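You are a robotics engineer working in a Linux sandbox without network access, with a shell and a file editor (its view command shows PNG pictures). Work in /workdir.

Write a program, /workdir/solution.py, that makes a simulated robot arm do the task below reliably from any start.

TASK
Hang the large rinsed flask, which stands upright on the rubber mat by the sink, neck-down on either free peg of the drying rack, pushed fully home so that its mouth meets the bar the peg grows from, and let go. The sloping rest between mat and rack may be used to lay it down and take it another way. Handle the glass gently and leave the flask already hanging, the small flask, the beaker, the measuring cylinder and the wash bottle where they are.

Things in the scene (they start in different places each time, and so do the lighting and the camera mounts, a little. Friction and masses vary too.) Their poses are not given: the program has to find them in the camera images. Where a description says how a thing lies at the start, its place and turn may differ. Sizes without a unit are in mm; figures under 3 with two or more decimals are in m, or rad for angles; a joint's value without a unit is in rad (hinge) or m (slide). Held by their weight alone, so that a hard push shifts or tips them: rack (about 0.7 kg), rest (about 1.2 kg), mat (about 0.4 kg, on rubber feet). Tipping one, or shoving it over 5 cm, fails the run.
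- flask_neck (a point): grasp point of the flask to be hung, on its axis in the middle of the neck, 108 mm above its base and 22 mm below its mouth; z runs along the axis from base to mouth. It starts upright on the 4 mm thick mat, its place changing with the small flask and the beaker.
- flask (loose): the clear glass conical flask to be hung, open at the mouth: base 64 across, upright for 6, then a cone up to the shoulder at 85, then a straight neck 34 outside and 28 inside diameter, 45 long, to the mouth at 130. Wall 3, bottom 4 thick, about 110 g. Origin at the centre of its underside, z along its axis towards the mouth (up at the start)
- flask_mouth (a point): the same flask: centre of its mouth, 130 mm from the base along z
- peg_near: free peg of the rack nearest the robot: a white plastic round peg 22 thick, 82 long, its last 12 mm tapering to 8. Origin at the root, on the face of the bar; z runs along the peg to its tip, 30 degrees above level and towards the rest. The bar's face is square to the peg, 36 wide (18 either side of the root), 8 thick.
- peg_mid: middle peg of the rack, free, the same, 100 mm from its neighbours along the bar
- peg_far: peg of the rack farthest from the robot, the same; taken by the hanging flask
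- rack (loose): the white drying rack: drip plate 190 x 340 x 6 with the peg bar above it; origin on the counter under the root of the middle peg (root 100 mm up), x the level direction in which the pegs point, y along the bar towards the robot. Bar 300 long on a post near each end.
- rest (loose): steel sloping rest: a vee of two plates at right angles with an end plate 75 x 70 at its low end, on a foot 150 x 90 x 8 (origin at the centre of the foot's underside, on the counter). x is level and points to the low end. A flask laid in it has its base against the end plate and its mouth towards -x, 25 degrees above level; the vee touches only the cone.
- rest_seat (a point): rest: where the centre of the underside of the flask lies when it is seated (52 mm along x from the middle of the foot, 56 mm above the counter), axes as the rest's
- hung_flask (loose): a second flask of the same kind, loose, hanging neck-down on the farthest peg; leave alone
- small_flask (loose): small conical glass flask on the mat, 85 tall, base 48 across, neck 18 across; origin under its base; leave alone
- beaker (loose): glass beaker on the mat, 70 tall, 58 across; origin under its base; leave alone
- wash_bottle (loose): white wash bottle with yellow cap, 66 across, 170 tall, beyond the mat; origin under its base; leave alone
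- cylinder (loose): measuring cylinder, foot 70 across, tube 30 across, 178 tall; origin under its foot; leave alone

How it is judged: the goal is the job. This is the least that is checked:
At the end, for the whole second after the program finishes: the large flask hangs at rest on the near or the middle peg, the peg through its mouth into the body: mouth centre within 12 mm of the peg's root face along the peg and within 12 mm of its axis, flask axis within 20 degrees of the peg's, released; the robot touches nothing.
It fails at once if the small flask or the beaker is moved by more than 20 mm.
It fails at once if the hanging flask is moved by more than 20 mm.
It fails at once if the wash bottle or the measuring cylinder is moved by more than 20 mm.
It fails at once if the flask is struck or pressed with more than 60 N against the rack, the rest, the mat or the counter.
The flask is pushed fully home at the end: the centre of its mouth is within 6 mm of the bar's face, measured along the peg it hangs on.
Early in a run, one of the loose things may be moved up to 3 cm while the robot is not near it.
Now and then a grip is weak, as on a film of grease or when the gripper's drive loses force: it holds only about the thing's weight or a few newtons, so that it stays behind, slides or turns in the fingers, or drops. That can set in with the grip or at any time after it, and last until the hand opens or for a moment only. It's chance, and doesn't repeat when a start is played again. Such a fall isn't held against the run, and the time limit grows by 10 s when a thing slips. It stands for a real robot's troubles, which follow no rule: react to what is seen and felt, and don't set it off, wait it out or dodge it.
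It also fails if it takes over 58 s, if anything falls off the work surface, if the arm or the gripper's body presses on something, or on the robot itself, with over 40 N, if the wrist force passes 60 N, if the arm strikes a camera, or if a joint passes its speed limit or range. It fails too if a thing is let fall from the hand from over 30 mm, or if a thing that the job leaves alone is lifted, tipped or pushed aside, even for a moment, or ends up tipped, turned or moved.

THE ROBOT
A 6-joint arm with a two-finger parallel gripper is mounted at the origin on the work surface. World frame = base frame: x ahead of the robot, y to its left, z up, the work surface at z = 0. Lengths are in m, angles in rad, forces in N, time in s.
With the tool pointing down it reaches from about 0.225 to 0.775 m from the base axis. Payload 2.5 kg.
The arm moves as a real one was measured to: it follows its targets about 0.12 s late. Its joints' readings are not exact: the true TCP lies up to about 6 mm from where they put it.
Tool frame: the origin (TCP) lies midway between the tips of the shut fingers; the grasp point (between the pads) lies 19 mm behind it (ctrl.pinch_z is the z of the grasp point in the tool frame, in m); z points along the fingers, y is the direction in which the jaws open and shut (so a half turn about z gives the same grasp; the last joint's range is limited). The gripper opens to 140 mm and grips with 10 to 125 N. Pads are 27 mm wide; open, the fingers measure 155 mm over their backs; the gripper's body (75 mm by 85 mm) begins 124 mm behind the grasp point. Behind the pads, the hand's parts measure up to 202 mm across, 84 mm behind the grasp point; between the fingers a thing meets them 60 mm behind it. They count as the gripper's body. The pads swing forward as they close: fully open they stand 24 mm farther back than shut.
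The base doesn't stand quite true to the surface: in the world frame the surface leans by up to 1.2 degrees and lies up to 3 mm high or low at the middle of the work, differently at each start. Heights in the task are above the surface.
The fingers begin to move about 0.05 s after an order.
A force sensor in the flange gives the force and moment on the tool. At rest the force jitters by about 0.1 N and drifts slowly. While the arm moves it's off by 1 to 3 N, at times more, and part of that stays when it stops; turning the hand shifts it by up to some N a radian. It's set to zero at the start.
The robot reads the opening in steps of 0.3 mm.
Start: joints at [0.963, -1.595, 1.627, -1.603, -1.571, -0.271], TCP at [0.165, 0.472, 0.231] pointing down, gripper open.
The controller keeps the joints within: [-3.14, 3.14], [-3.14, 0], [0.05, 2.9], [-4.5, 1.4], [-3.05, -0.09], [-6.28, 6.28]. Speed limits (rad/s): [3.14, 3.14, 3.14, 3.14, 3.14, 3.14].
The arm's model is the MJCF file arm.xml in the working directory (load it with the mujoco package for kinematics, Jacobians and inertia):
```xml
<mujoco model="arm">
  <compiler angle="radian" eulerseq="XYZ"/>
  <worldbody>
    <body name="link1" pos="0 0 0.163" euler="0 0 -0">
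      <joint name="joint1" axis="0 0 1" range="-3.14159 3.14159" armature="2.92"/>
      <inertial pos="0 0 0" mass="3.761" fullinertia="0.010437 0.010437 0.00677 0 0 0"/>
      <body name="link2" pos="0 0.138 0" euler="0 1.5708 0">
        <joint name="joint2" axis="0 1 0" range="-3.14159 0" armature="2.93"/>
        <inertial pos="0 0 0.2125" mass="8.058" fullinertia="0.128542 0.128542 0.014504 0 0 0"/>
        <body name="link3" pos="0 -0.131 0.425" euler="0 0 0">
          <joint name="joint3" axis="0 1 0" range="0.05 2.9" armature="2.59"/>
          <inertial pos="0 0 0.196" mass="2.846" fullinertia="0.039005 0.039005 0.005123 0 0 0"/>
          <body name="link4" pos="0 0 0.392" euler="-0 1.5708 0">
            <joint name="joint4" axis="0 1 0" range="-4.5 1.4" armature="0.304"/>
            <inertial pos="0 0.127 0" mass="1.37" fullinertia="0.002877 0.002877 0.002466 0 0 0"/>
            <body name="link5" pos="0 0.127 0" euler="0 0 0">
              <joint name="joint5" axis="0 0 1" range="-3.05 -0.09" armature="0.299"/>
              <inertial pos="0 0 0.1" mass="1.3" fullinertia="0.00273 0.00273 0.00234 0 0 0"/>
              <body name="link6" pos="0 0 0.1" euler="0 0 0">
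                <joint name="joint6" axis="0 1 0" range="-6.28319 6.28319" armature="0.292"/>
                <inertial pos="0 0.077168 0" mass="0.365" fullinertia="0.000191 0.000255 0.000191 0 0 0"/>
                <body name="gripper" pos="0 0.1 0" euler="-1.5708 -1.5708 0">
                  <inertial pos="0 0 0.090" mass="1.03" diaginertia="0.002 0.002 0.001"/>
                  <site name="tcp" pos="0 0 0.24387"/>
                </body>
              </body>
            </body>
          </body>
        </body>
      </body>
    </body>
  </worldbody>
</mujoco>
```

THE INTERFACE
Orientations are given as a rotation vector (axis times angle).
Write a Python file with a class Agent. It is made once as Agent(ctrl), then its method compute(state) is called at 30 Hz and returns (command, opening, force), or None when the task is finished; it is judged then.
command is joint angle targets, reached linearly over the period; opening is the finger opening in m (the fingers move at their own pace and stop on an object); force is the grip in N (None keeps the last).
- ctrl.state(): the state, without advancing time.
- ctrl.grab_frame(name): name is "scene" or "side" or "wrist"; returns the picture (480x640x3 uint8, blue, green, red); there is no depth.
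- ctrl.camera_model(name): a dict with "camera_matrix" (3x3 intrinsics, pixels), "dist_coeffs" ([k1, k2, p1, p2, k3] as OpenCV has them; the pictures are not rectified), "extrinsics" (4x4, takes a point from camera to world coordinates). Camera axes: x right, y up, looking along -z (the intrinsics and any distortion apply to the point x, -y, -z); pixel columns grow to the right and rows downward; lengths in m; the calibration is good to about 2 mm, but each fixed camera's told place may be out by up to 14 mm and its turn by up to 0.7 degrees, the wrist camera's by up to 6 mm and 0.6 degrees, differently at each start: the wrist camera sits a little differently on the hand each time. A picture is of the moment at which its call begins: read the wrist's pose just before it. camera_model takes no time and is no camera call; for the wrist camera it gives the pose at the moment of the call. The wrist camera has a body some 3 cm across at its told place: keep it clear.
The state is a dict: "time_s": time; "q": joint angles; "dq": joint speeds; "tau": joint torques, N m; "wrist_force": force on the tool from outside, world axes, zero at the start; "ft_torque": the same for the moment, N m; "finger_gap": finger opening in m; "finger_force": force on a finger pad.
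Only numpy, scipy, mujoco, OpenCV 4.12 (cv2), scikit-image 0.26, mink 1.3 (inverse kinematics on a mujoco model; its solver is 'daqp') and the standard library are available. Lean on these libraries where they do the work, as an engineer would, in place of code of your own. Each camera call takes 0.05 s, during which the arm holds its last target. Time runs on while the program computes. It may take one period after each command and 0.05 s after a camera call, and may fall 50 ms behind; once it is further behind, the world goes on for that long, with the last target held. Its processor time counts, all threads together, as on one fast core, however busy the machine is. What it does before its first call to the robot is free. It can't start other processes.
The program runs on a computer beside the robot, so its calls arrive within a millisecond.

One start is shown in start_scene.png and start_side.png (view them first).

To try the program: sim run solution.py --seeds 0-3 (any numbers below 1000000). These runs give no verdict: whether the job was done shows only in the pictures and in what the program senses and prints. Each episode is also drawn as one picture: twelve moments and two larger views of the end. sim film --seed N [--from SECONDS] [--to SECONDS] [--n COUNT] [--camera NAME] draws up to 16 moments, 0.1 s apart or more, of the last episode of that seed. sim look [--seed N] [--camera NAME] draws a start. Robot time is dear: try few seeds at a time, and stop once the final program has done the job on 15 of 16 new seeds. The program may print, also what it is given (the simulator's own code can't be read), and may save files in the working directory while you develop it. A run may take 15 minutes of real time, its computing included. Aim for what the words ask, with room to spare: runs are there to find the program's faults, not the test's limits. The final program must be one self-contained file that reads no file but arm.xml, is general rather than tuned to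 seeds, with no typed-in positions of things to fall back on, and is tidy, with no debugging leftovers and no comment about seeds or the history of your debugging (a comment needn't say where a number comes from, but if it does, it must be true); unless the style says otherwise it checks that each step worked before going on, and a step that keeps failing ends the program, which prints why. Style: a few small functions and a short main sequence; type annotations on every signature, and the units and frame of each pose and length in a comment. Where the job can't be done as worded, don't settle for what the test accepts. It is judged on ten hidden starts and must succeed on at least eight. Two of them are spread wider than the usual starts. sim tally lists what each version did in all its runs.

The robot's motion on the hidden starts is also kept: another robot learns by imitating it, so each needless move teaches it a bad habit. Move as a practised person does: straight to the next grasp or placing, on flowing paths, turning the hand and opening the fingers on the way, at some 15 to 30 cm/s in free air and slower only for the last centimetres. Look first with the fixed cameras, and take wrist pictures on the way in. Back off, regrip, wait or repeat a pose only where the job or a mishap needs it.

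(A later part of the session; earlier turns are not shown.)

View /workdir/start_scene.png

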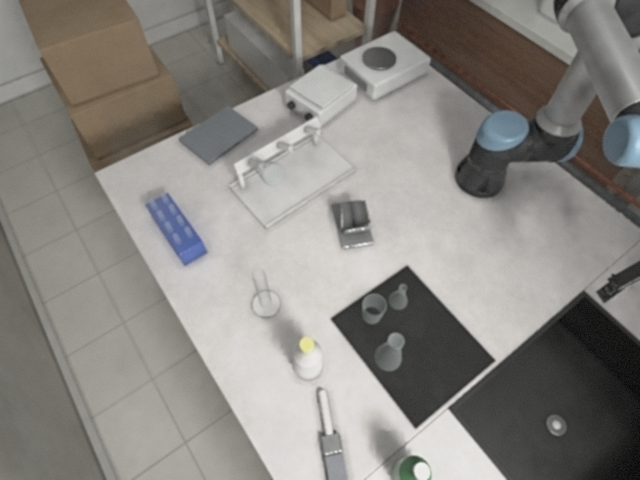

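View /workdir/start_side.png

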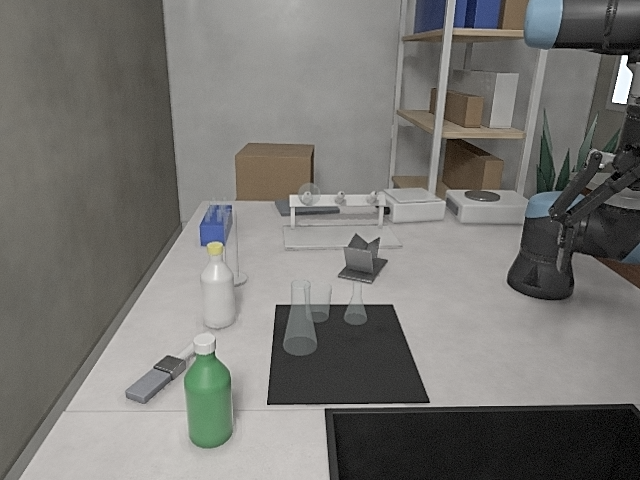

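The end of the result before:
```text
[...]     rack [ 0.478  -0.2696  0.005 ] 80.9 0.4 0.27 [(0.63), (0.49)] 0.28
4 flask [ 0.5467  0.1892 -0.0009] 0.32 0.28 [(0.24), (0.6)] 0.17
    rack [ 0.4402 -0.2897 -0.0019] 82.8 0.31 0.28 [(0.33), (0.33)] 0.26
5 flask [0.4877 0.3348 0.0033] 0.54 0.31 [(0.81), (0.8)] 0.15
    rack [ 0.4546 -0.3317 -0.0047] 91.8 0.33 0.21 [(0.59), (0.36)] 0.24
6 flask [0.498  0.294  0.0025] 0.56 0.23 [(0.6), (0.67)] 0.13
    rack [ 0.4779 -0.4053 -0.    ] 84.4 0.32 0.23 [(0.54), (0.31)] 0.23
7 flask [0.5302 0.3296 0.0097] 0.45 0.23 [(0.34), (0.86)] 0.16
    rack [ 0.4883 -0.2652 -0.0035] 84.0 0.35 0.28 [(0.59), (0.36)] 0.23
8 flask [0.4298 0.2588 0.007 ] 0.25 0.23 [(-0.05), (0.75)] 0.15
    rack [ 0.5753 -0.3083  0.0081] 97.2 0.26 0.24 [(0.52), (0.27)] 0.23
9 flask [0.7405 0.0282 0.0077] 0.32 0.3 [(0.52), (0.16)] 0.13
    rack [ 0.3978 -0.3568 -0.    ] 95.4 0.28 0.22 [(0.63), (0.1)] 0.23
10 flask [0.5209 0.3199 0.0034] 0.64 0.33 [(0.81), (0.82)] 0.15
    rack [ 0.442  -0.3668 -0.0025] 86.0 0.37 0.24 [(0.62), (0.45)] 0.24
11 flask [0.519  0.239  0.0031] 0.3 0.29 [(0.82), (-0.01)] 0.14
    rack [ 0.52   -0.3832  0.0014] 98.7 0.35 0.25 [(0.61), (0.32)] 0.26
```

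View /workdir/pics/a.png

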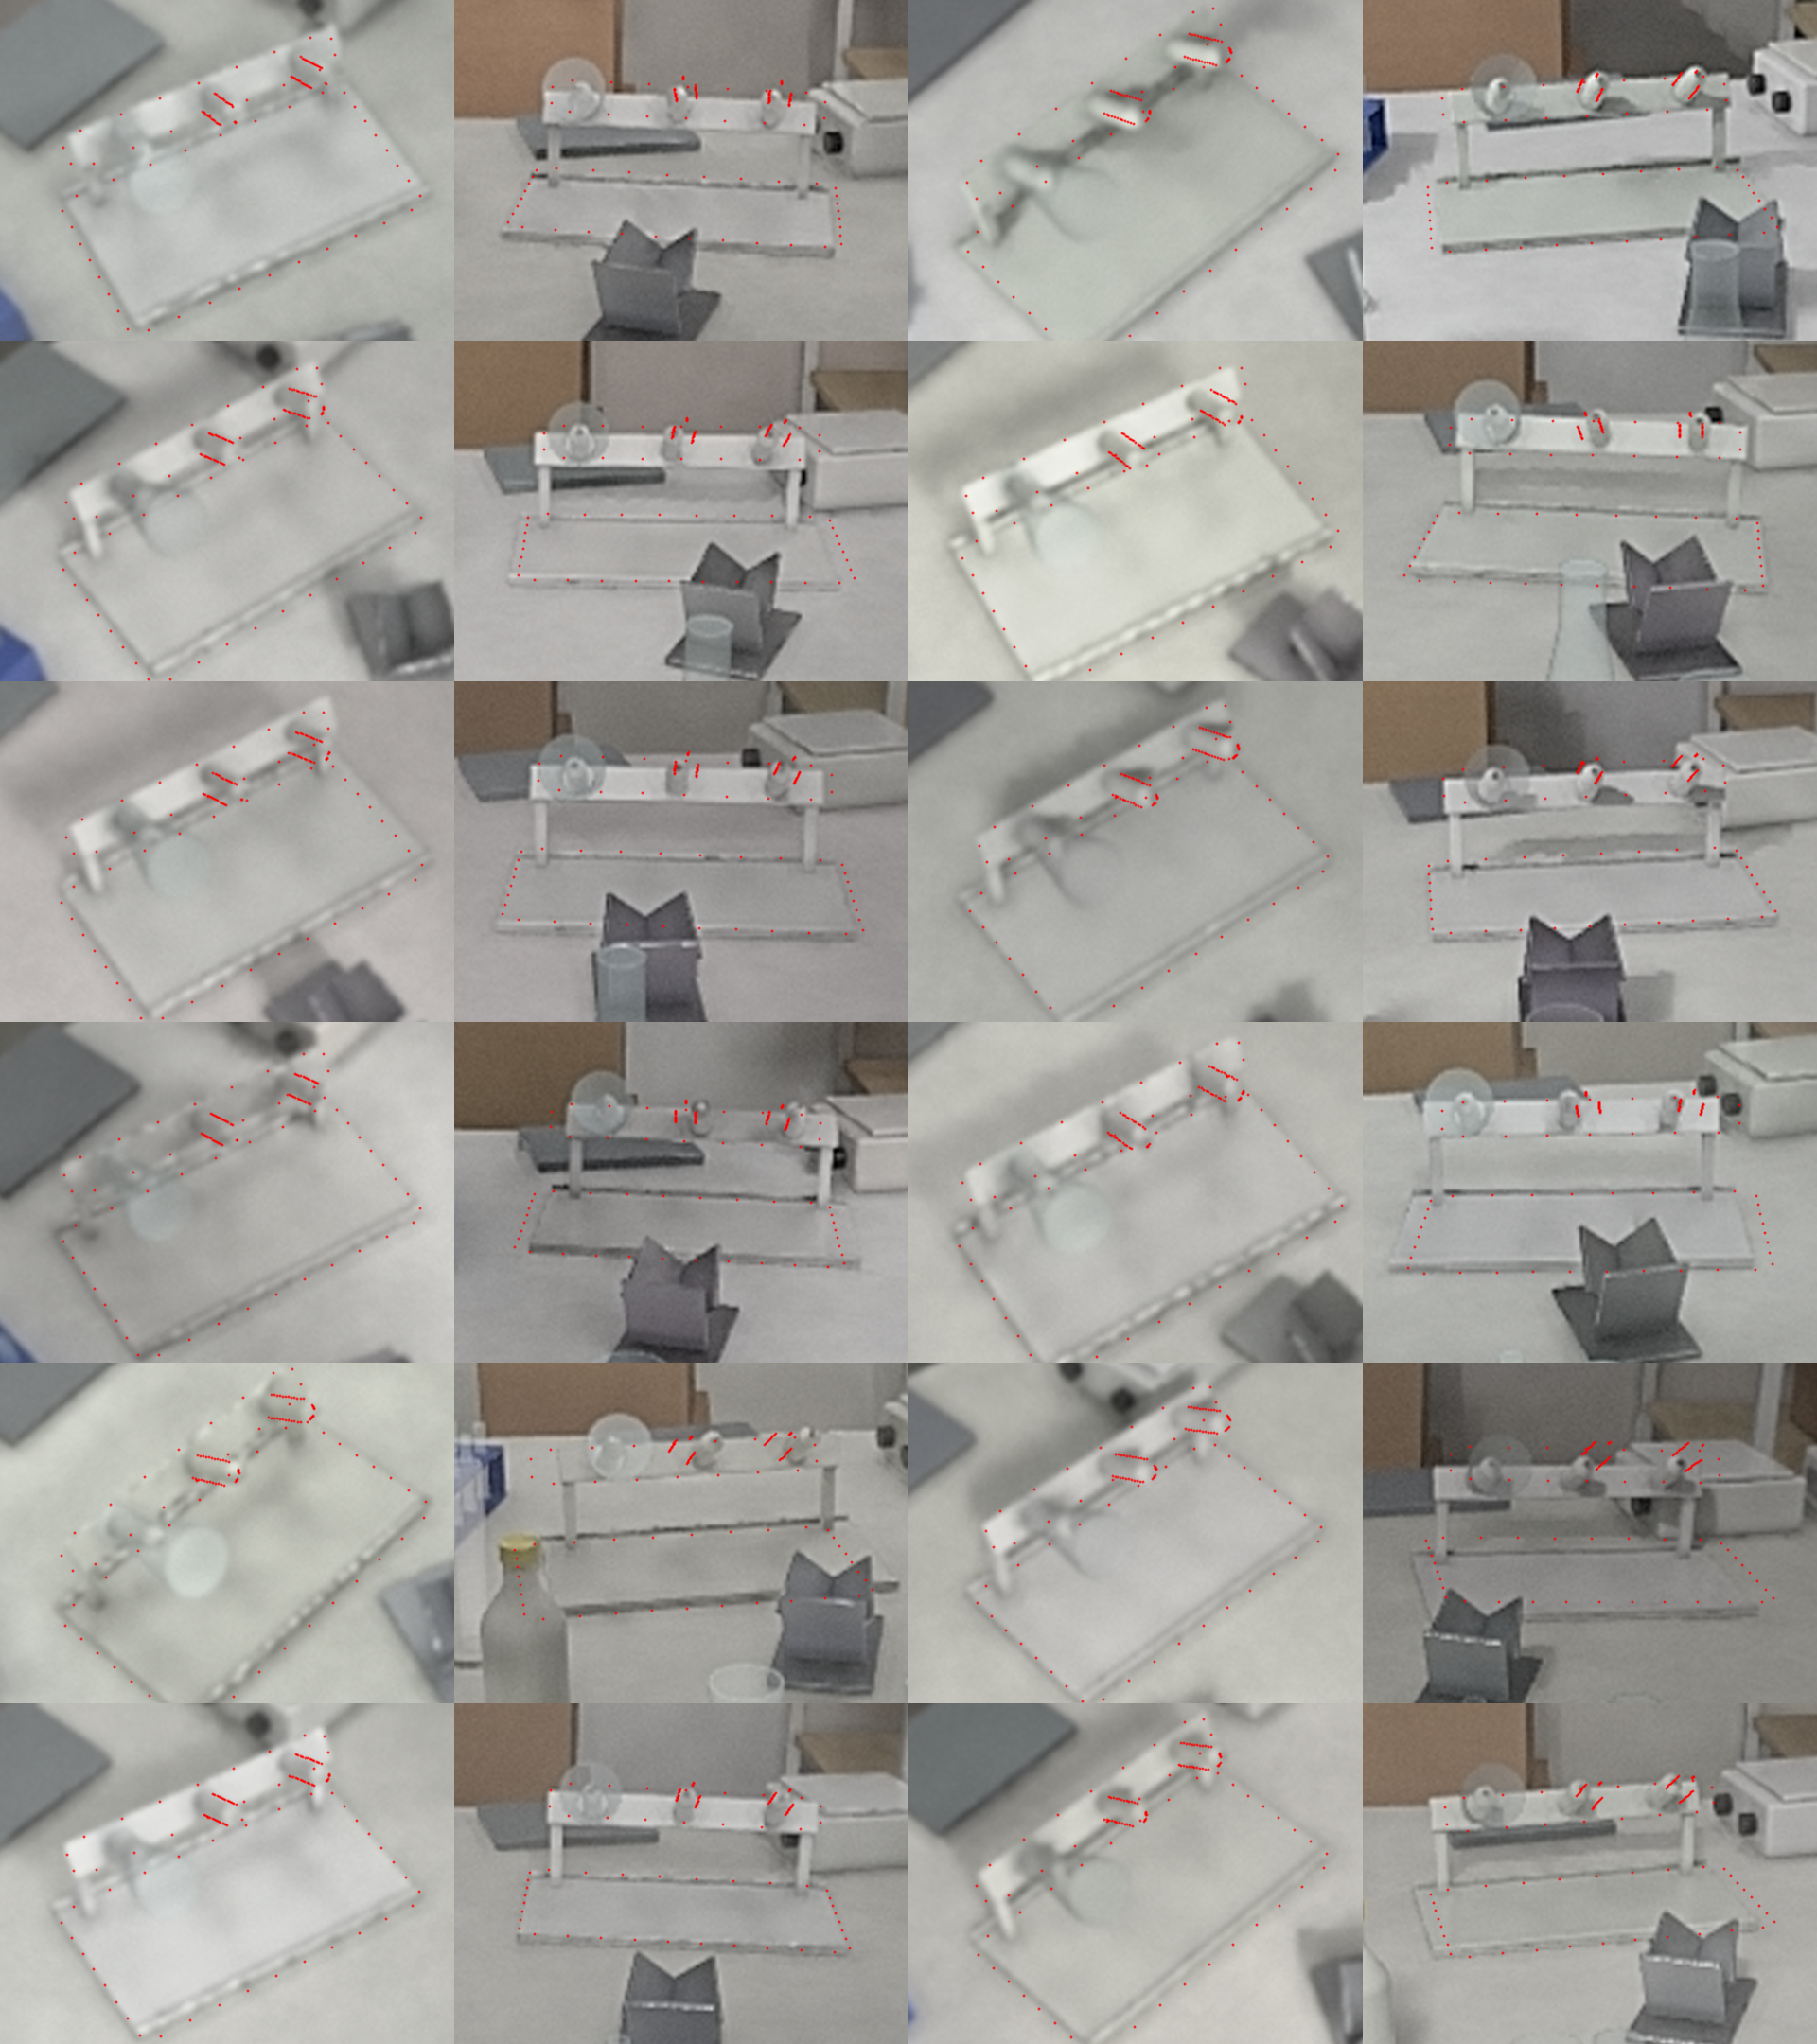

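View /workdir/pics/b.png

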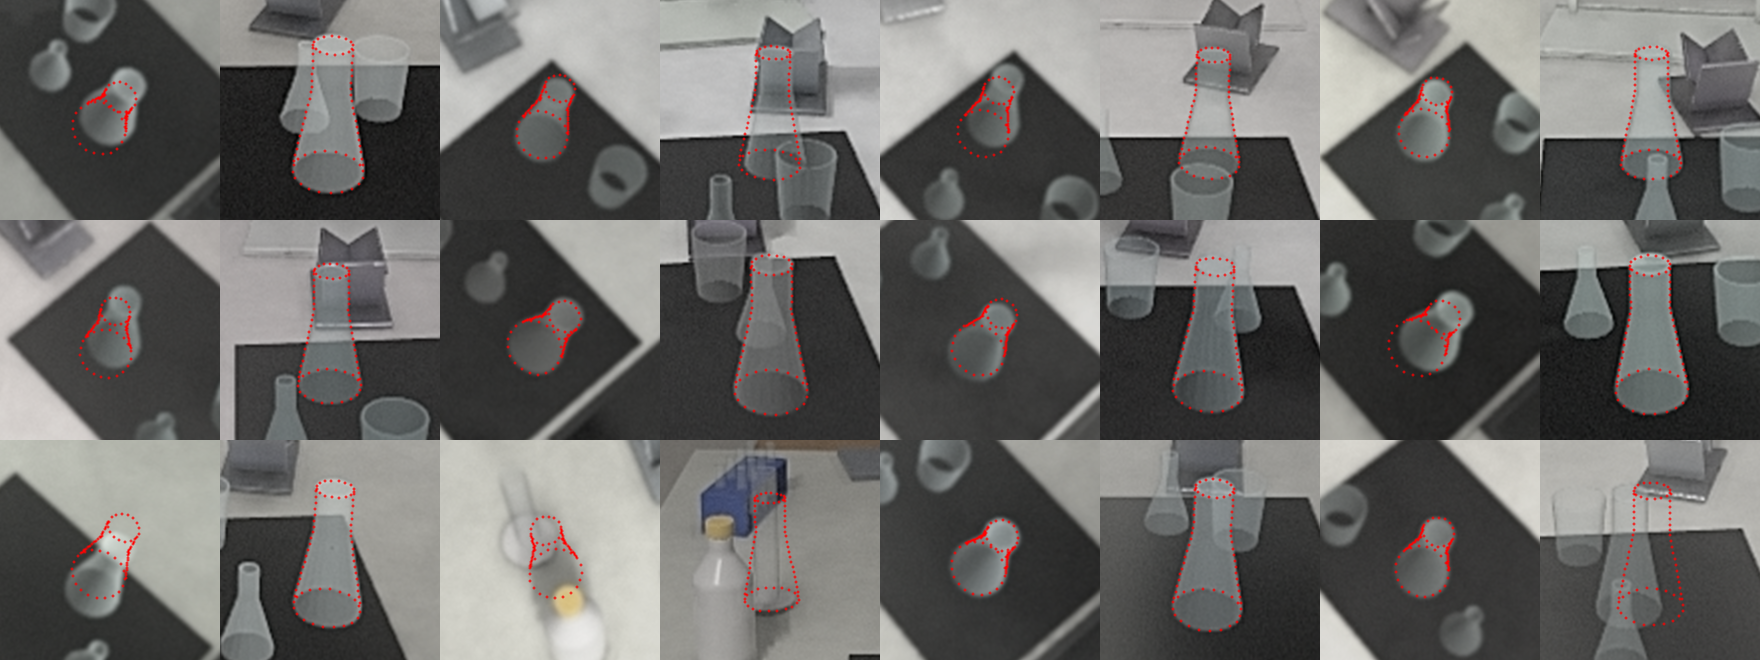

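```bash
cd /workdir; cat > dev/t2.py <<'E'
from t1 import *
import kin
def pads(eyes):
    parts=[]
    for s in (-1,1):
        y=s*.07;z=-.024
        parts+=[line((-.0135,y,z),(.0135,y,z),8),line((-.0135,y,z),(-.0135,y,z-.04),8),line((.0135,y,z),(.0135,y+s*.0075,z),3),line((.0135,y+s*.0075,z),(.0135,y+s*.0075,z-.04),8)]
    return join(*parts)
if __name__=='__main__':
  A=[]
  for i in range(12):
    d=pickle.load(open(f'data/s{i}.pkl','rb')); v=V(*d['wrist']);T=kin.fk(d['st']['q']);v.camera=inv(T)@v.camera
    g=best([v],pads,spread(pose(),*[span(.008,.001)]*3),1);f=fit([v],pads,g,[.004]*3+[.005]*3)
    print(i,g[:3,3],f[:3,3],np.degrees(turn_between(pose(),f)),match([v],pads,f[None]))
    if i<6:A.append(draw(v,[(pads,f)],3,(320,90)))
  sheet(A,2,'pics/a.png')
  L,log=pickle.load(open('data/e1.pkl','rb'))
  r=pose((.536,-.317,0),Z*np.radians(94));B=[]
  both=lambda e:join(rack_outline(e),pegs_outline(e))
  v=V(*L[17][2:]);g=best([v],pegs_outline,spread(swivel(r,Z,span(.05,.0125)),span(.015,.0015),span(.015,.0015),span(.008,.002)),2)
  r=fit([V(*L[16][2:]),v],pegs_outline,g,[.01,.01,.005,.01,.01,.03]);print(r)
  for i in (11,12,13,15,16,17):
    v=V(*L[i][2:]);B.append(draw(v,[(both,r)],2,(470,240),(290,120)));print(match([v],pegs_outline,r[None]))
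  sheet(B,2,'pics/b.png')
E
python dev/t2.py
```

View /workdir/pics/a.png

View /workdir/pics/b.png

```text
0 [-0.003  0.002 -0.004] [-0.004  0.001 -0.004] [ 0.184  0.075 -0.194] [0.785]
1 [-0.002 -0.004 -0.003] [-0.003 -0.004 -0.004] [-0.05   0.042 -0.026] [0.902]
2 [-0.004  0.001 -0.001] [-0.005  0.001 -0.002] [ 0.193 -0.014 -0.039] [0.791]
3 [ 0.     0.    -0.004] [-0.001 -0.    -0.005] [ 0.072  0.087 -0.025] [0.83]
4 [0.001 0.    0.003] [0.    0.    0.002] [ 0.12   0.082 -0.149] [0.865]
5 [0.004 0.001 0.001] [ 0.003  0.001 -0.   ] [-0.038  0.094  0.098] [0.834]
6 [ 0.     0.002 -0.007] [-0.001  0.002 -0.007] [ 0.105  0.098 -0.103] [0.864]
7 [ 0.    -0.001 -0.004] [-0.001 -0.001 -0.004] [ 0.108  0.087 -0.131] [0.821]
8 [-0.002 -0.002 -0.003] [-0.003 -0.002 -0.004] [-0.099  0.09   0.14 ] [0.783]
9 [ 0.     0.003 -0.003] [-0.     0.003 -0.004] [ 0.033  0.122 -0.002] [0.866]
10 [-0.003 -0.004  0.001] [-0.003 -0.004  0.   ] [-0.227  0.001  0.116] [0.846]
11 [-0.005  0.002  0.   ] [-0.006  0.002 -0.001] [-0.082  0.095  0.154] [0.866]
[[-0.066 -0.998 -0.005  0.537]
 [ 0.998 -0.066  0.001 -0.325]
 [-0.002 -0.005  1.     0.008]
 [ 0.     0.     0.     1.   ]]
[0.23]
[0.454]
[0.011]
[0.]
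[0.462]
[0.868]
```

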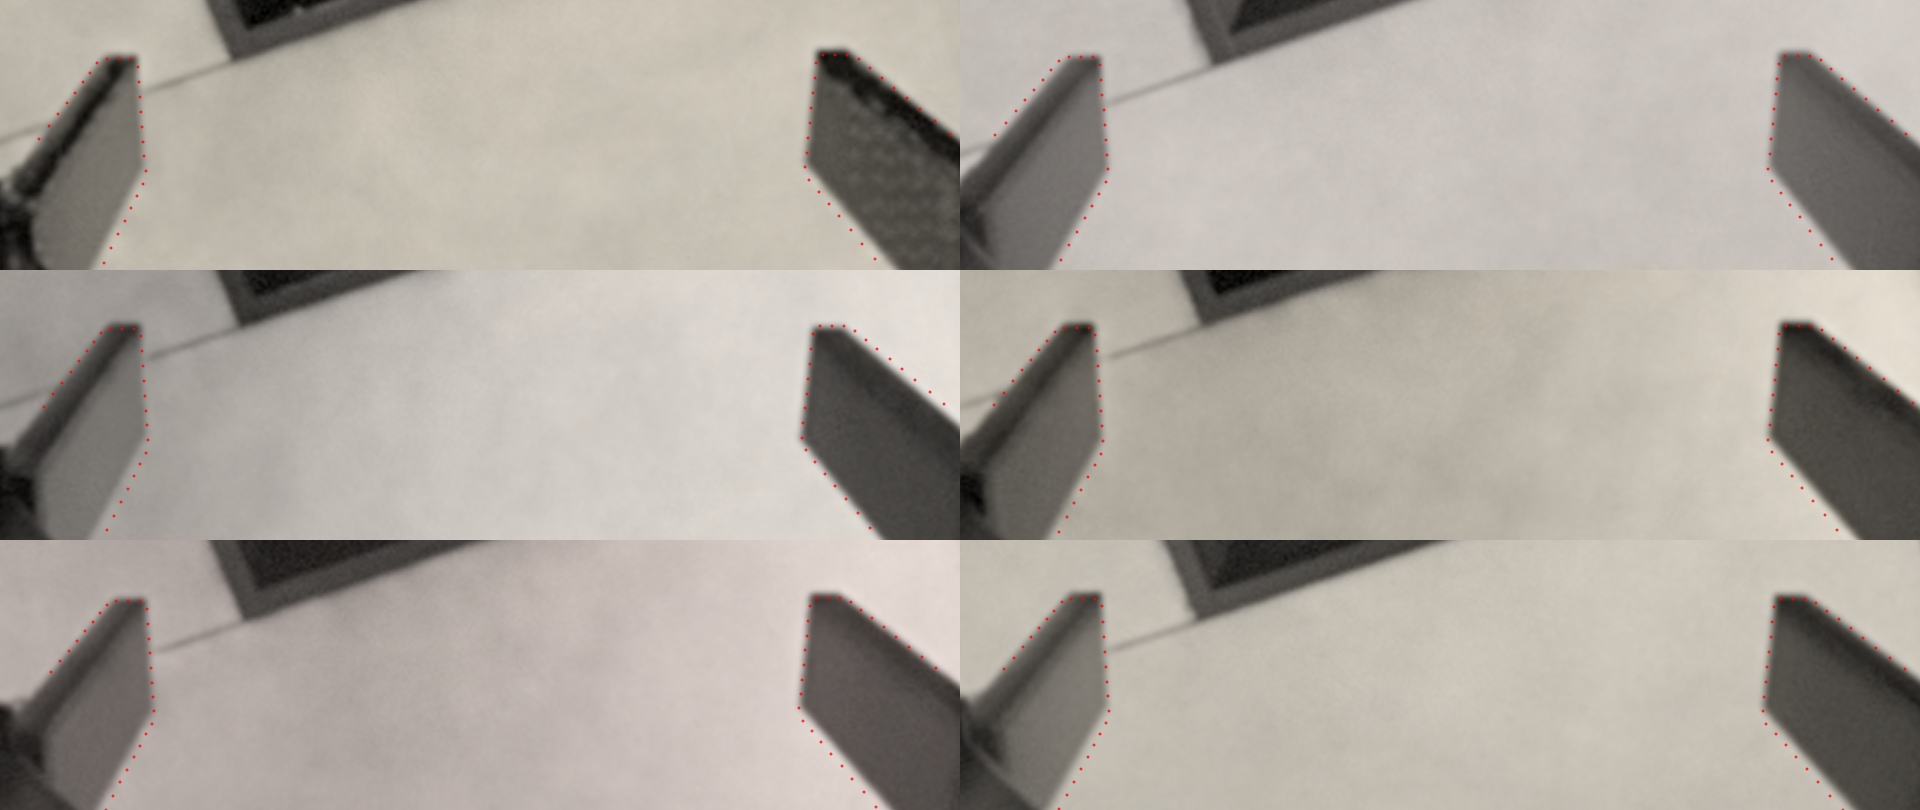

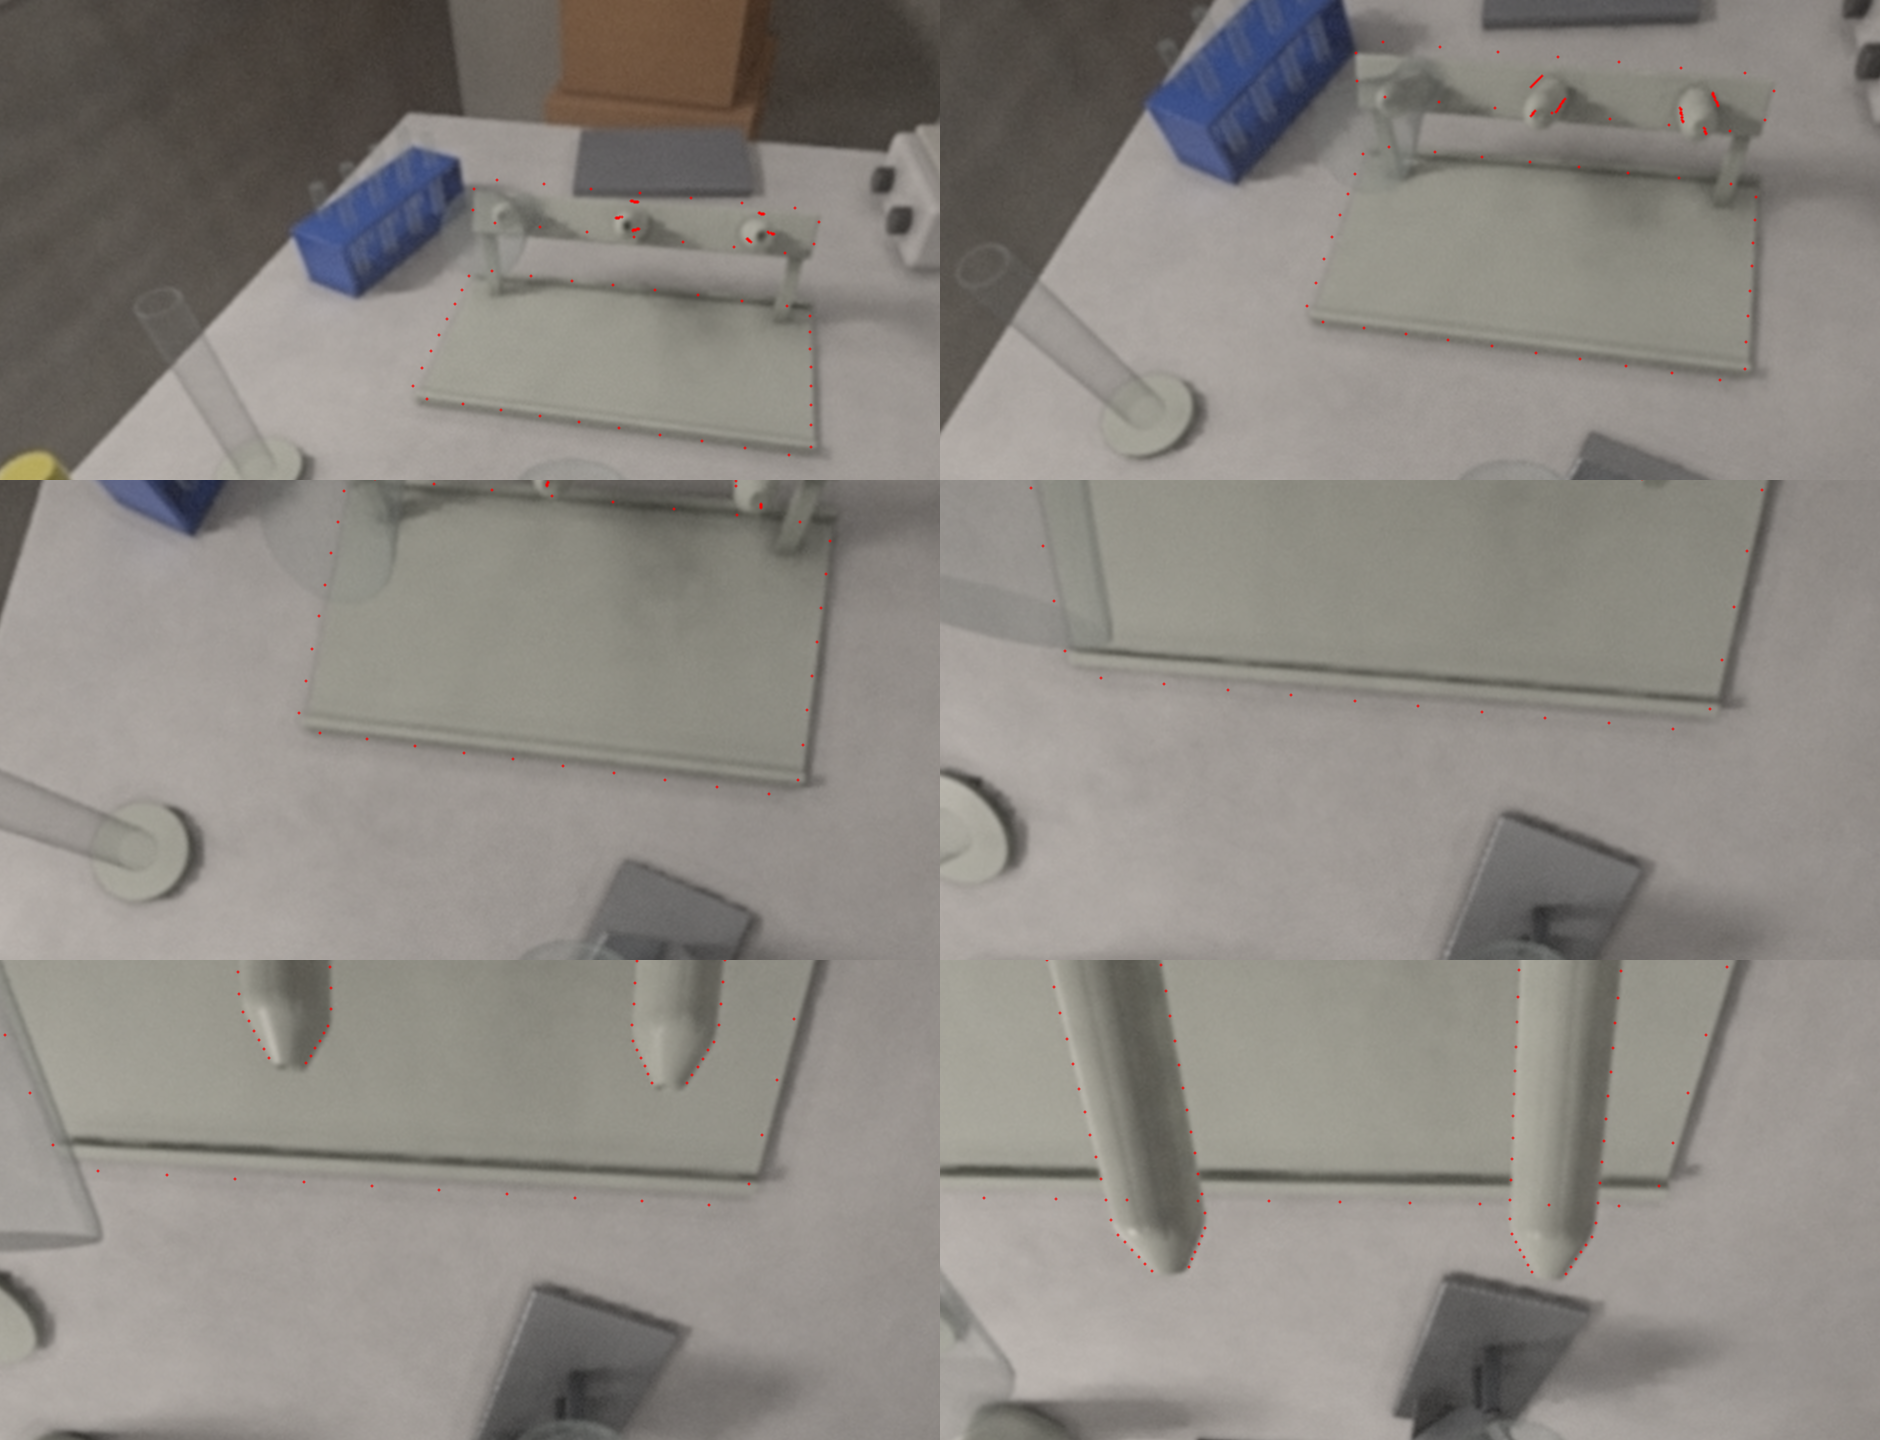

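```bash
cd /workdir; python - <<'E'
s=open('dev/p1.py').read()
s=s.replace("-0.025, 0.165, 0.170, 0.006","-0.030, 0.160, 0.170, 0.006")
s=s.replace("from itertools import product","from copy import copy\nfrom itertools import product")
s=s.replace('''# ---------------------------------------------------------------- vision
''','''def pads_outline(eyes: Array) -> tuple[Array, Array]:
    """The fully open pads as the wrist camera sees them, in the hand frame."""
    corners = np.array([(-0.0135, 0.0708, -0.046), (-0.0135, 0.070, -0.006), (0.0135, 0.070, -0.006),
                        (0.0135, 0.077, -0.006), (0.0135, 0.0775, -0.046)])
    return join(*(line(corners[i] * (1, side, 1), corners[i + 1] * (1, side, 1), count)
                  for side in (-1, 1) for i, count in enumerate((8, 10, 4, 8))))


# ---------------------------------------------------------------- vision
''')
s+='''

def track(views: Sequence[View], outline: Outline, guess: Pose, reach: ArrayLike, yaw: float,
          slack: ArrayLike) -> tuple[Pose, float]:
    """Search the last view within reach (x, y, z) and yaw of the guess, then fit to all views."""
    points = project(views[-1], outline, guess[None])[0][0]
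    pixel = norm(apply(guess, points.mean(0)) - views[-1].camera[:3, 3]) / views[-1].matrix[0, 0]  # m
    turned = swivel(guess, Z, span(yaw, 0.04))
    guess = best(views[-1:], outline, spread(turned, *(span(r, 4 * pixel) for r in reach)), 2.2)
    guess = best(views[-1:], outline, spread(guess, *[span(3 * pixel, 1.5 * pixel)] * 3), 1.0)
    guess = fit(views, outline, guess, slack)
    return guess, match(views[-1:], outline, guess[None])[0]


def survey(views: Sequence[View], outline: Outline, poses: Pose, blur: float) -> tuple[Pose, float]:
    """The pose that both fixed cameras like best, allowing for their calibration errors."""
    first, second = (match([view], outline, poses, blur) for view in views)
    a, b = np.argsort(first)[-300:, None], np.argsort(second)[None, -300:]
    apart = norm(poses[a, :3, ::3] - poses[b, :3, ::3], axis=2)
    scores = (first[a] + second[b] * ((apart[..., 0] < 0.1) & (apart[..., 1] < 0.045))) / 2
    i, j = np.unravel_index(scores.argmax(), scores.shape)
    return poses[a[i, 0]], scores[i, j]


def on_dark_ground(view: View, poses: Pose) -> Pose:
    """Those poses that have mostly black rubber around them."""
    _, u, v, _, _ = project(view, lambda eyes: ring(0, 0.042, 8), poses)
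    dark = np.float32(view.grey < 0.55 * np.percentile(view.grey, 80))
    return poses[dark[np.int32(v).clip(0, 479), np.int32(u).clip(0, 639)].mean(1) > 0.3]
'''
s=s.replace("        grey = cv2.GaussianBlur(cv2.und","        self.grey = cv2.GaussianBlur(cv2.und").replace("cv2.Sobel(grey","cv2.Sobel(self.grey")
open('dev/p1.py','w').write(s)
E
cat > dev/p2.py <<'E'


# ---------------------------------------------------------------- motion

class Mishap(Exception):
    """A step did not work, but the job may still be done."""


class Failure(Exception):
    """The job cannot be done."""


class Path:
    """A smooth hand path that sets off along `leave` and comes in from `arrive` (world offsets).

    `goal` may be changed on the way; the change is blended in over the rest of the path.
    """

    def __init__(self, start: Pose, goal: Pose, leave: Array, arrive: Array, end_speed: float = 0.02) -> None:
        a, b = start[:3, 3], goal[:3, 3]
        controls = [a, a + 0.6 * leave, a + leave, b + arrive, b + 0.6 * arrive, b]
        self.points = BSpline([0, 0, 0, 0, 1, 2, 3, 3, 3, 3], controls, 3)(np.linspace(0, 3, 300))
        self.arc = np.r_[0, np.cumsum(norm(np.diff(self.points, axis=0), axis=1))]
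        self.turning = (min(0.4 * norm(leave), 0.3 * self.arc[-1]), max(self.arc[-1] - 0.4 * norm(arrive), 0.7 * self.arc[-1]))
        self.start, self.planned, self.goal, self.turn = start, goal, goal, turn_between(start, goal)
        self.left, self.end_speed, self.change = self.arc[-1], end_speed, np.zeros(6)
        self.top_speed = min(SPEED, TURN_SPEED * np.ptp(self.turning) / (1.5 * norm(self.turn) + 1e-6))

    def advance(self, distance: float) -> Pose:
        wanted = np.r_[(self.goal - self.planned)[:3, 3], turn_between(self.planned, self.goal)]
        self.change += (wanted - self.change) * min(1, 3 * distance / self.left)
        self.left = max(0, self.left - distance)
        done = self.arc[-1] - self.left
        share = np.interp(done, self.turning, (0, 1))
        hand = self.start @ pose(turn=self.turn * share ** 2 * (3 - 2 * share)) @ pose(turn=self.change[3:])
        hand[:3, 3] = self.change[:3] + [np.interp(done, self.arc, axis) for axis in self.points.T]
        return hand


SPEED, TURN_SPEED, ACCELERATION = 0.28, 1.8, 0.7
GRIP_FORCE, OPENING = 45.0, 0.070
GRASP_HEIGHT, GRASP_DIP, GRASP_BEARING = 0.105, np.radians(15), np.radians(-66)
HAND_ON_FLASK = pose(GRASP_HEIGHT * Z, (np.pi / 2 + GRASP_DIP) * Y) @ pose(turn=np.pi * Z)
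ENTRY = PEG_LENGTH + 0.012


class Robot:
    """Arm, gripper and cameras. Methods that take time yield one command per period."""

    def __init__(self, ctrl: Any) -> None:
        self.arm = mink.Configuration(mujoco.MjModel.from_xml_path("arm.xml"))
        self.task = mink.FrameTask("tcp", "site", position_cost=1.0, orientation_cost=0.3, lm_damping=0.1)
        self.ctrl, self.state = ctrl, ctrl.state()
        self.hand_on_tool = pose(ctrl.pinch_z * Z)
        self.q, self.target, self.speed = np.array(self.state["q"]), self.hand(), 0.0
        self.opening, self.holding = OPENING, False
        self.mount = inv(self.target) @ ctrl.camera_model("wrist")["extrinsics"] @ pose(turn=np.pi * X)

    def hand(self) -> Pose:
        """Where the joint readings put the hand."""
        self.arm.update(np.array(self.state["q"]))
        return self.arm.get_transform_frame_to_world("tcp", "site").as_matrix() @ self.hand_on_tool

    def step(self, target: Pose) -> Steps:
        self.arm.update(self.q)
        self.task.set_target(mink.SE3.from_matrix(target @ inv(self.hand_on_tool)))
        for _ in range(4):
            self.arm.integrate_inplace(mink.solve_ik(self.arm, [self.task], 1.0, "daqp", damping=1e-7), 1.0)
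        if norm(self.task.compute_error(self.arm)[:3]) > 0.005:
            raise Failure("the hand's path leaves the arm's reach")
        periods = int(np.abs(self.arm.q - self.q).max() / (2.6 * DT)) + 1
        self.target = target
        for self.q in np.linspace(self.q, self.arm.q, periods + 1)[1:]:
            yield self.q, self.opening, GRIP_FORCE

    def wait(self, seconds: float) -> Steps:
        self.speed = 0.0
        for _ in range(round(seconds / DT)):
            yield self.q, self.opening, GRIP_FORCE

    def follow(self, path: Path, until: float = 0.0) -> Steps:
        """Move along the path until only `until` metres are left."""
        while path.left > until:
            self.speed = min(self.speed + ACCELERATION * DT, path.top_speed, path.end_speed + 2.5 * path.left)
            yield from self.step(path.advance(self.speed * DT))

    def fingers(self, opening: float, speed: float) -> Steps:
        for self.opening in np.linspace(self.opening, opening, int(abs(opening - self.opening) / (speed * DT)) + 2)[1:]:
            yield from self.wait(DT)

    def look_fixed(self) -> list[View]:
        models = {name: self.ctrl.camera_model(name) for name in ("scene", "side")}
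        return [View(self.ctrl.grab_frame(name), model, model["extrinsics"] @ pose(turn=np.pi * X))
                for name, model in models.items()]

    def calibrate(self) -> None:
        """Correct the wrist camera's mount by where it sees the fully open pads."""
        view = View(self.ctrl.grab_frame("wrist"), self.ctrl.camera_model("wrist"), self.mount)
        pads, score = track([view], pads_outline, pose(), [0.009] * 3, 0, [0.004] * 3 + [0.005] * 3)
        if score < 0.4:
            raise Failure("the wrist camera does not see the pads")
        self.mount = inv(pads) @ self.mount

    def look(self) -> View:
        """A wrist picture with the gripper blanked out."""
        self.state = self.ctrl.state()
        picture = self.ctrl.grab_frame("wrist")
        hand, inner = self.hand(), self.state["finger_gap"] / 2 - 0.001
        view = View(picture, self.ctrl.camera_model("wrist"), hand @ self.mount)
        for side in (-1, 1):
            pad = product((-0.015, 0.015), (inner, inner + 0.012), (0.021, -0.050))
            links = [*product((-0.016, 0.016), (inner, inner + 0.030), (-0.045,)),
                     *product((-0.020, 0.020), (0.008, 0.070), (-0.125,))]
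            palm = product((-0.038, 0.036), (0, 0.045), (-0.124, -0.140))
            for corners in (pad, links, palm):
                view.hide(apply(hand, np.array(list(corners)) * (1, side, 1)))
        return view

    def from_hand(self, view: View) -> View:
        """The same wrist picture with its camera given in the hand frame."""
        view = copy(view)
        view.camera = self.mount
        return view
E
cat > dev/p3.py <<'E'


# ---------------------------------------------------------------- the job

def find_things(robot: Robot) -> tuple[Pose, Pose]:
    views = robot.look_fixed()
    places = on_dark_ground(views[0], spread(pose((0.5, 0.2, MAT_HEIGHT)), span(0.27, 0.005), span(0.3, 0.005)))
    flask, score = survey(views, flask_outline, places, 1.2)
    places = spread(swivel(pose((0.5, -0.3, 0)), Z, np.pi / 2 + span(0.6, 0.075)), span(0.25, 0.012), span(0.27, 0.012))
    rack, score = survey(views, rack_outline, places, 2.0)
    return flask, rack


def rolled_for_grasp(flask: Pose) -> Pose:
    axis = flask[:3, 2]
    fingers = apply(pose(turn=GRASP_BEARING * Z), flask[:3, 3] * (1, 1, 0)) if axis[2] > 0.9 else -Z
    jaws = unit(np.cross(axis, fingers))
    rolled = flask.copy()
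    rolled[:3, :2] = np.c_[np.cross(jaws, axis), jaws]
    return rolled


def on_peg(rack: Pose, gap: float) -> Pose:
    return rack @ peg_on_rack(1) @ pose((gap + FLASK_LENGTH) * Z, np.pi * X)


def pick(robot: Robot, flask: Pose) -> Steps:
    grasp = rolled_for_grasp(flask) @ HAND_ON_FLASK
    path, views = Path(robot.target, grasp, 0 * Z, 0.08 * Z - 0.08 * grasp[:3, 2]), []
    for left, reach in ((0.12, 0.05), (0.07, 0.04), (0.025, 0.006)):
        yield from robot.follow(path, left)
        views.append(robot.look())
        flask, score = track(views[-2:], flask_outline, flask, (reach, reach, 0.006), 0, [0.006] * 3 + [0.01] * 3)
        path.goal = rolled_for_grasp(flask) @ HAND_ON_FLASK
    yield from robot.follow(path)
    yield from robot.fingers(0.044, 0.2)
    yield from robot.fingers(0.026, 0.06)
    robot.opening = 0.0
    yield from robot.wait(0.25)
    return inv(HAND_ON_FLASK)


def carry(robot: Robot, held: Pose, rack: Pose) -> Steps:
    entry = on_peg(rack, ENTRY)
    path = Path(robot.target, entry @ inv(held), 0.15 * Z, -0.10 * entry[:3, 2], 0.025)
    yield from robot.follow(path, path.left - 0.14)
    views = [robot.look()]
    rack, score = track(views, rack_outline, rack, (0.05, 0.05, 0), 0.12, [0.01, 0.01, 0.003, 0.005, 0.005, 0.04])
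    for left, reach in ((0.06, 0.02), (0.03, 0.005), (0.012, 0.003)):
        path.goal = on_peg(rack, ENTRY) @ inv(held)
        yield from robot.follow(path, left)
        views.append(robot.look())
        rack, score = track(views[1:][-2:], pegs_outline, rack, (reach, reach, reach / 2), 0, [0.005] * 3 + [0.008, 0.008, 0.015])
        held = fit([robot.from_hand(v) for v in views[-3:]], flask_outline, inv(HAND_ON_FLASK), [0.002, 0.001, 0.002, 0.01, 0.02, 1e-4])
    path.goal = on_peg(rack, ENTRY) @ inv(held)
    yield from robot.follow(path)
    return held, rack


def contact_force(robot: Robot) -> Array:
    """Force on the held flask in the hand frame, with an offset that depends on the hand's turn."""
    to_hand = robot.target[:3, :3].T
    moment, force = to_hand @ robot.state["ft_torque"], to_hand @ robot.state["wrist_force"]
    return np.array([moment[1] / 0.225, -moment[0] / 0.225, force[2]])


def push_home(robot: Robot, held: Pose, rack: Pose) -> Steps:
    gap, give, free, recent = ENTRY, np.zeros(3), [], []
    while gap > -0.005:
        recent = recent[-2:] + [held[:3, :3].T @ contact_force(robot)]
        if gap > PEG_LENGTH - 0.004:
            free.append(recent[-1])
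        force = np.mean(recent, 0) - np.mean(free[-12:], 0)
        DBG(gap, force)
        if force[2] < -2.0:
            break
        robot.speed = min(robot.speed + 0.2 * DT, 0.03 if gap > PEG_LENGTH - 0.016 else 0.07, 0.008 + 2.5 * max(gap - 0.002, 0))
        gap -= robot.speed * DT
        yield from robot.step(on_peg(rack, gap) @ pose(give) @ inv(held))
    yield from robot.step(robot.hand())


def hang_flask(robot: Robot) -> Steps:
    robot.calibrate()
    flask, rack = find_things(robot)
    held = yield from pick(robot, flask)
    held, rack = yield from carry(robot, held, rack)
    yield from push_home(robot, held, rack)
    robot.look()
    robot.opening = robot.state["finger_gap"]
    yield from robot.fingers(OPENING, 0.08)
    yield from robot.wait(0.2)
    robot.look()
    away = 0.03 * Z - 0.08 * robot.target[:3, 2]
    yield from robot.follow(Path(robot.target, pose(away) @ robot.target, away / 3, -away / 3))
    yield from robot.wait(0.2)
    robot.look()


class Agent:
    def __init__(self, ctrl: Any) -> None:
        cv2.setNumThreads(1)
        self.robot = Robot(ctrl)
        self.steps = hang_flask(self.robot)

    def compute(self, state: dict[str, Any]) -> Command | None:
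        self.robot.state = state
        try:
            return next(self.steps, None)
        except Failure as why:
            print(f"Stopped: {why}.")
            return None
E
cat > dev/log.py <<'E'

import pickle,time
np.set_printoptions(precision=1,suppress=True,linewidth=170)
LOG=dict(pics=[],fits=[],st=[],dbg=[]);ROB=[]
def DBG(*a): LOG['dbg'].append((ROB[0].state['time_s'],*a))
_vi=View.__init__
def vi(s,p,m,c): _vi(s,p,m,c); s.id=len(LOG['pics']); LOG['pics'].append((p,m,c,ROB[0].state))
View.__init__=vi
def ps(T): return f"{T[:3,3]*1000} x{T[:3,0]*57.3} z{T[:3,2]*57.3}"
_fit=fit
def fit(views,o,g,*a,**k):
    r=_fit(views,o,g,*a,**k); sc=match(views[-1:],o,r[None])[0]
    LOG['fits'].append((o.__name__,[(v.id,v.camera) for v in views],g,r,sc))
    print(f"{ROB[0].state['time_s']:.2f} #{views[-1].id} {o.__name__[:5]} {sc:.2f} {ps(r)}"); return r
_sv=survey
def survey(*a):
    r=_sv(*a); print('survey',round(r[1],2),ps(r[0])); return r
_A=Agent
class Agent(_A):
    def __init__(s,c): super().__init__(c); ROB[:]=[s.robot]; [v.clear() for v in LOG.values()]
    def compute(s,st):
        try: r=super().compute(st)
        except Exception:
            import traceback; print(traceback.format_exc()); r=None
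        if r is not None and 'TAMPER' in globals(): r=TAMPER(s.robot,st,r)
        LOG['st'].append((st,r))
        if r is None or st['time_s']>56:
            pickle.dump(dict(LOG,mount=s.robot.mount),open('data/last.pkl','wb')); return None
        return r
E
cat > dev/run.sh <<'E'
cd /workdir; cat dev/p1.py dev/p2.py dev/p3.py dev/log.py $EXTRA > dev/try.py
for s in "$@"; do rm -f data/last.pkl; sim run dev/try.py --seeds $s | grep -v '^1 run\|printed:'; mv data/last.pkl data/r$s.pkl; done
E
cat > dev/t3.py <<'E'
import pickle,time
exec(''.join(open(f'dev/p{i}.py').read() for i in (1,2,3)))
np.set_printoptions(precision=3,suppress=True,linewidth=170);cv2.setNumThreads(1)
class C:
    pinch_z=-.0188
    def __init__(s,d): s.d=d
    def state(s): return s.d['st']
    def camera_model(s,n): return s.d[n][0]
    def grab_frame(s,n): return s.d[n][1]
_sv=survey
def survey(*a):
    r=_sv(*a); print(round(r[1],2),r[0][:3,3],end=' '); return r
def chk(r,path):
    Q=[];c=[];P=[]
    for q,_,_ in r.follow(path):
        Q.append(q);r.arm.update(q);D=r.arm.data;l=D.xmat[4].reshape(3,3).T@((r.target@r.mount)[:3,3]-D.xpos[4]);c.append(np.hypot(l[0],l[2]));P.append(r.target[:3,3])
    Q=np.array(Q);print('  t %.1f len %.2f v %.2f clr %.3f'%(len(Q)/30,path.arc[-1],path.top_speed,min(c)),'dq',np.abs(np.diff(Q,axis=0)).max(0)*30,'q5',Q[:,4].min().round(2),D.xpos[4]);r.speed=0
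if __name__=='__main__':
  for i in range(12):
    r=Robot(C(pickle.load(open(f'data/s{i}.pkl','rb'))));t=time.time();m=r.mount;r.calibrate();find_things(r);print((r.mount-m)[:3,3],round(time.time()-t,2))
  for p in [(.48,.17),(.42,.13),(.61,.14),(.61,.38),(.43,.36)]:
    r=Robot(r.ctrl);g=rolled_for_grasp(pose((*p,.004)))@HAND_ON_FLASK;print(p)
    chk(r,Path(r.target,g,0*Z,.08*Z-.08*g[:3,2]));e=on_peg(pose((.45,-.3,0),1.6*Z),ENTRY)
    chk(r,Path(r.target,e@HAND_ON_FLASK,.15*Z,-.1*e[:3,2]))
E
python dev/t3.py
```

```text
0.67 [0.515 0.295 0.004] 0.39 [ 0.476 -0.396  0.   ] [ 0.004 -0.001  0.004] 0.4
0.56 [0.485 0.17  0.004] 0.37 [ 0.548 -0.312  0.   ] [0.002 0.005 0.003] 0.38
0.61 [0.48  0.17  0.004] 0.38 [ 0.452 -0.36   0.   ] [ 0.005 -0.002  0.001] 0.34
0.6 [0.525 0.16  0.004] 0.43 [ 0.488 -0.276  0.   ] [0.    0.001 0.004] 0.38
0.62 [0.53  0.185 0.004] 0.41 [ 0.428 -0.288  0.   ] [-0.001  0.    -0.003] 0.39
0.7 [0.485 0.335 0.004] 0.39 [ 0.452 -0.324  0.   ] [-0.004 -0.002 -0.001] 0.37
0.66 [0.505 0.295 0.004] 0.36 [ 0.488 -0.396  0.   ] [ 0.001 -0.002  0.006] 0.39
0.73 [0.515 0.33  0.004] 0.41 [ 0.488 -0.264  0.   ] [0.001 0.001 0.004] 0.39
0.64 [0.455 0.27  0.004] 0.39 [ 0.572 -0.312  0.   ] [0.002 0.001 0.003] 0.38
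0.5 [0.44  0.255 0.004] 0.35 [ 0.404 -0.348  0.   ] [-0.    -0.003  0.003] 0.4
0.66 [0.525 0.32  0.004] 0.41 [ 0.44  -0.372  0.   ] [ 0.003  0.004 -0.001] 0.41
0.6 [0.52  0.24  0.004] 0.43 [ 0.512 -0.384  0.   ] [ 0.005 -0.003  0.   ] 0.4
(0.48, 0.17)
  t 2.9 len 0.48 v 0.22 clr 0.117 dq [0.365 0.7   0.694 1.372 1.278 1.741] q5 -2.88 [0.271 0.238 0.172]
  t 3.0 len 0.51 v 0.23 clr 0.134 dq [2.143 1.109 0.574 1.636 2.134 1.313] q5 -2.87 [ 0.207 -0.418  0.457]
(0.42, 0.13)
  t 2.9 len 0.47 v 0.22 clr 0.096 dq [0.408 0.589 0.718 1.494 1.282 2.022] q5 -2.88 [0.222 0.205 0.194]
  t 3.0 len 0.46 v 0.20 clr 0.124 dq [2.297 1.071 0.642 1.584 2.21  1.38 ] q5 -2.88 [ 0.207 -0.418  0.457]
(0.61, 0.14)
  t 3.0 len 0.60 v 0.27 clr 0.138 dq [0.394 0.822 0.604 1.058 1.203 1.423] q5 -2.87 [0.405 0.236 0.149]
  t 3.0 len 0.56 v 0.26 clr 0.140 dq [1.76  1.114 0.379 1.587 1.983 1.237] q5 -2.85 [ 0.207 -0.418  0.457]
(0.61, 0.38)
  t 2.8 len 0.50 v 0.25 clr 0.151 dq [0.268 0.935 0.569 1.276 1.298 1.291] q5 -2.85 [0.383 0.407 0.139]
  t 3.5 len 0.75 v 0.28 clr 0.142 dq [1.632 0.967 0.633 1.419 1.633 1.095] q5 -2.83 [ 0.207 -0.418  0.457]
(0.43, 0.36)
  t 2.6 len 0.33 v 0.17 clr 0.132 dq [0.443 0.868 0.739 1.279 1.415 1.555] q5 -2.88 [0.207 0.351 0.16 ]
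  t 3.3 len 0.68 v 0.28 clr 0.137 dq [2.373 1.166 0.582 1.728 2.098 1.374] q5 -2.86 [ 0.207 -0.418  0.457]
```

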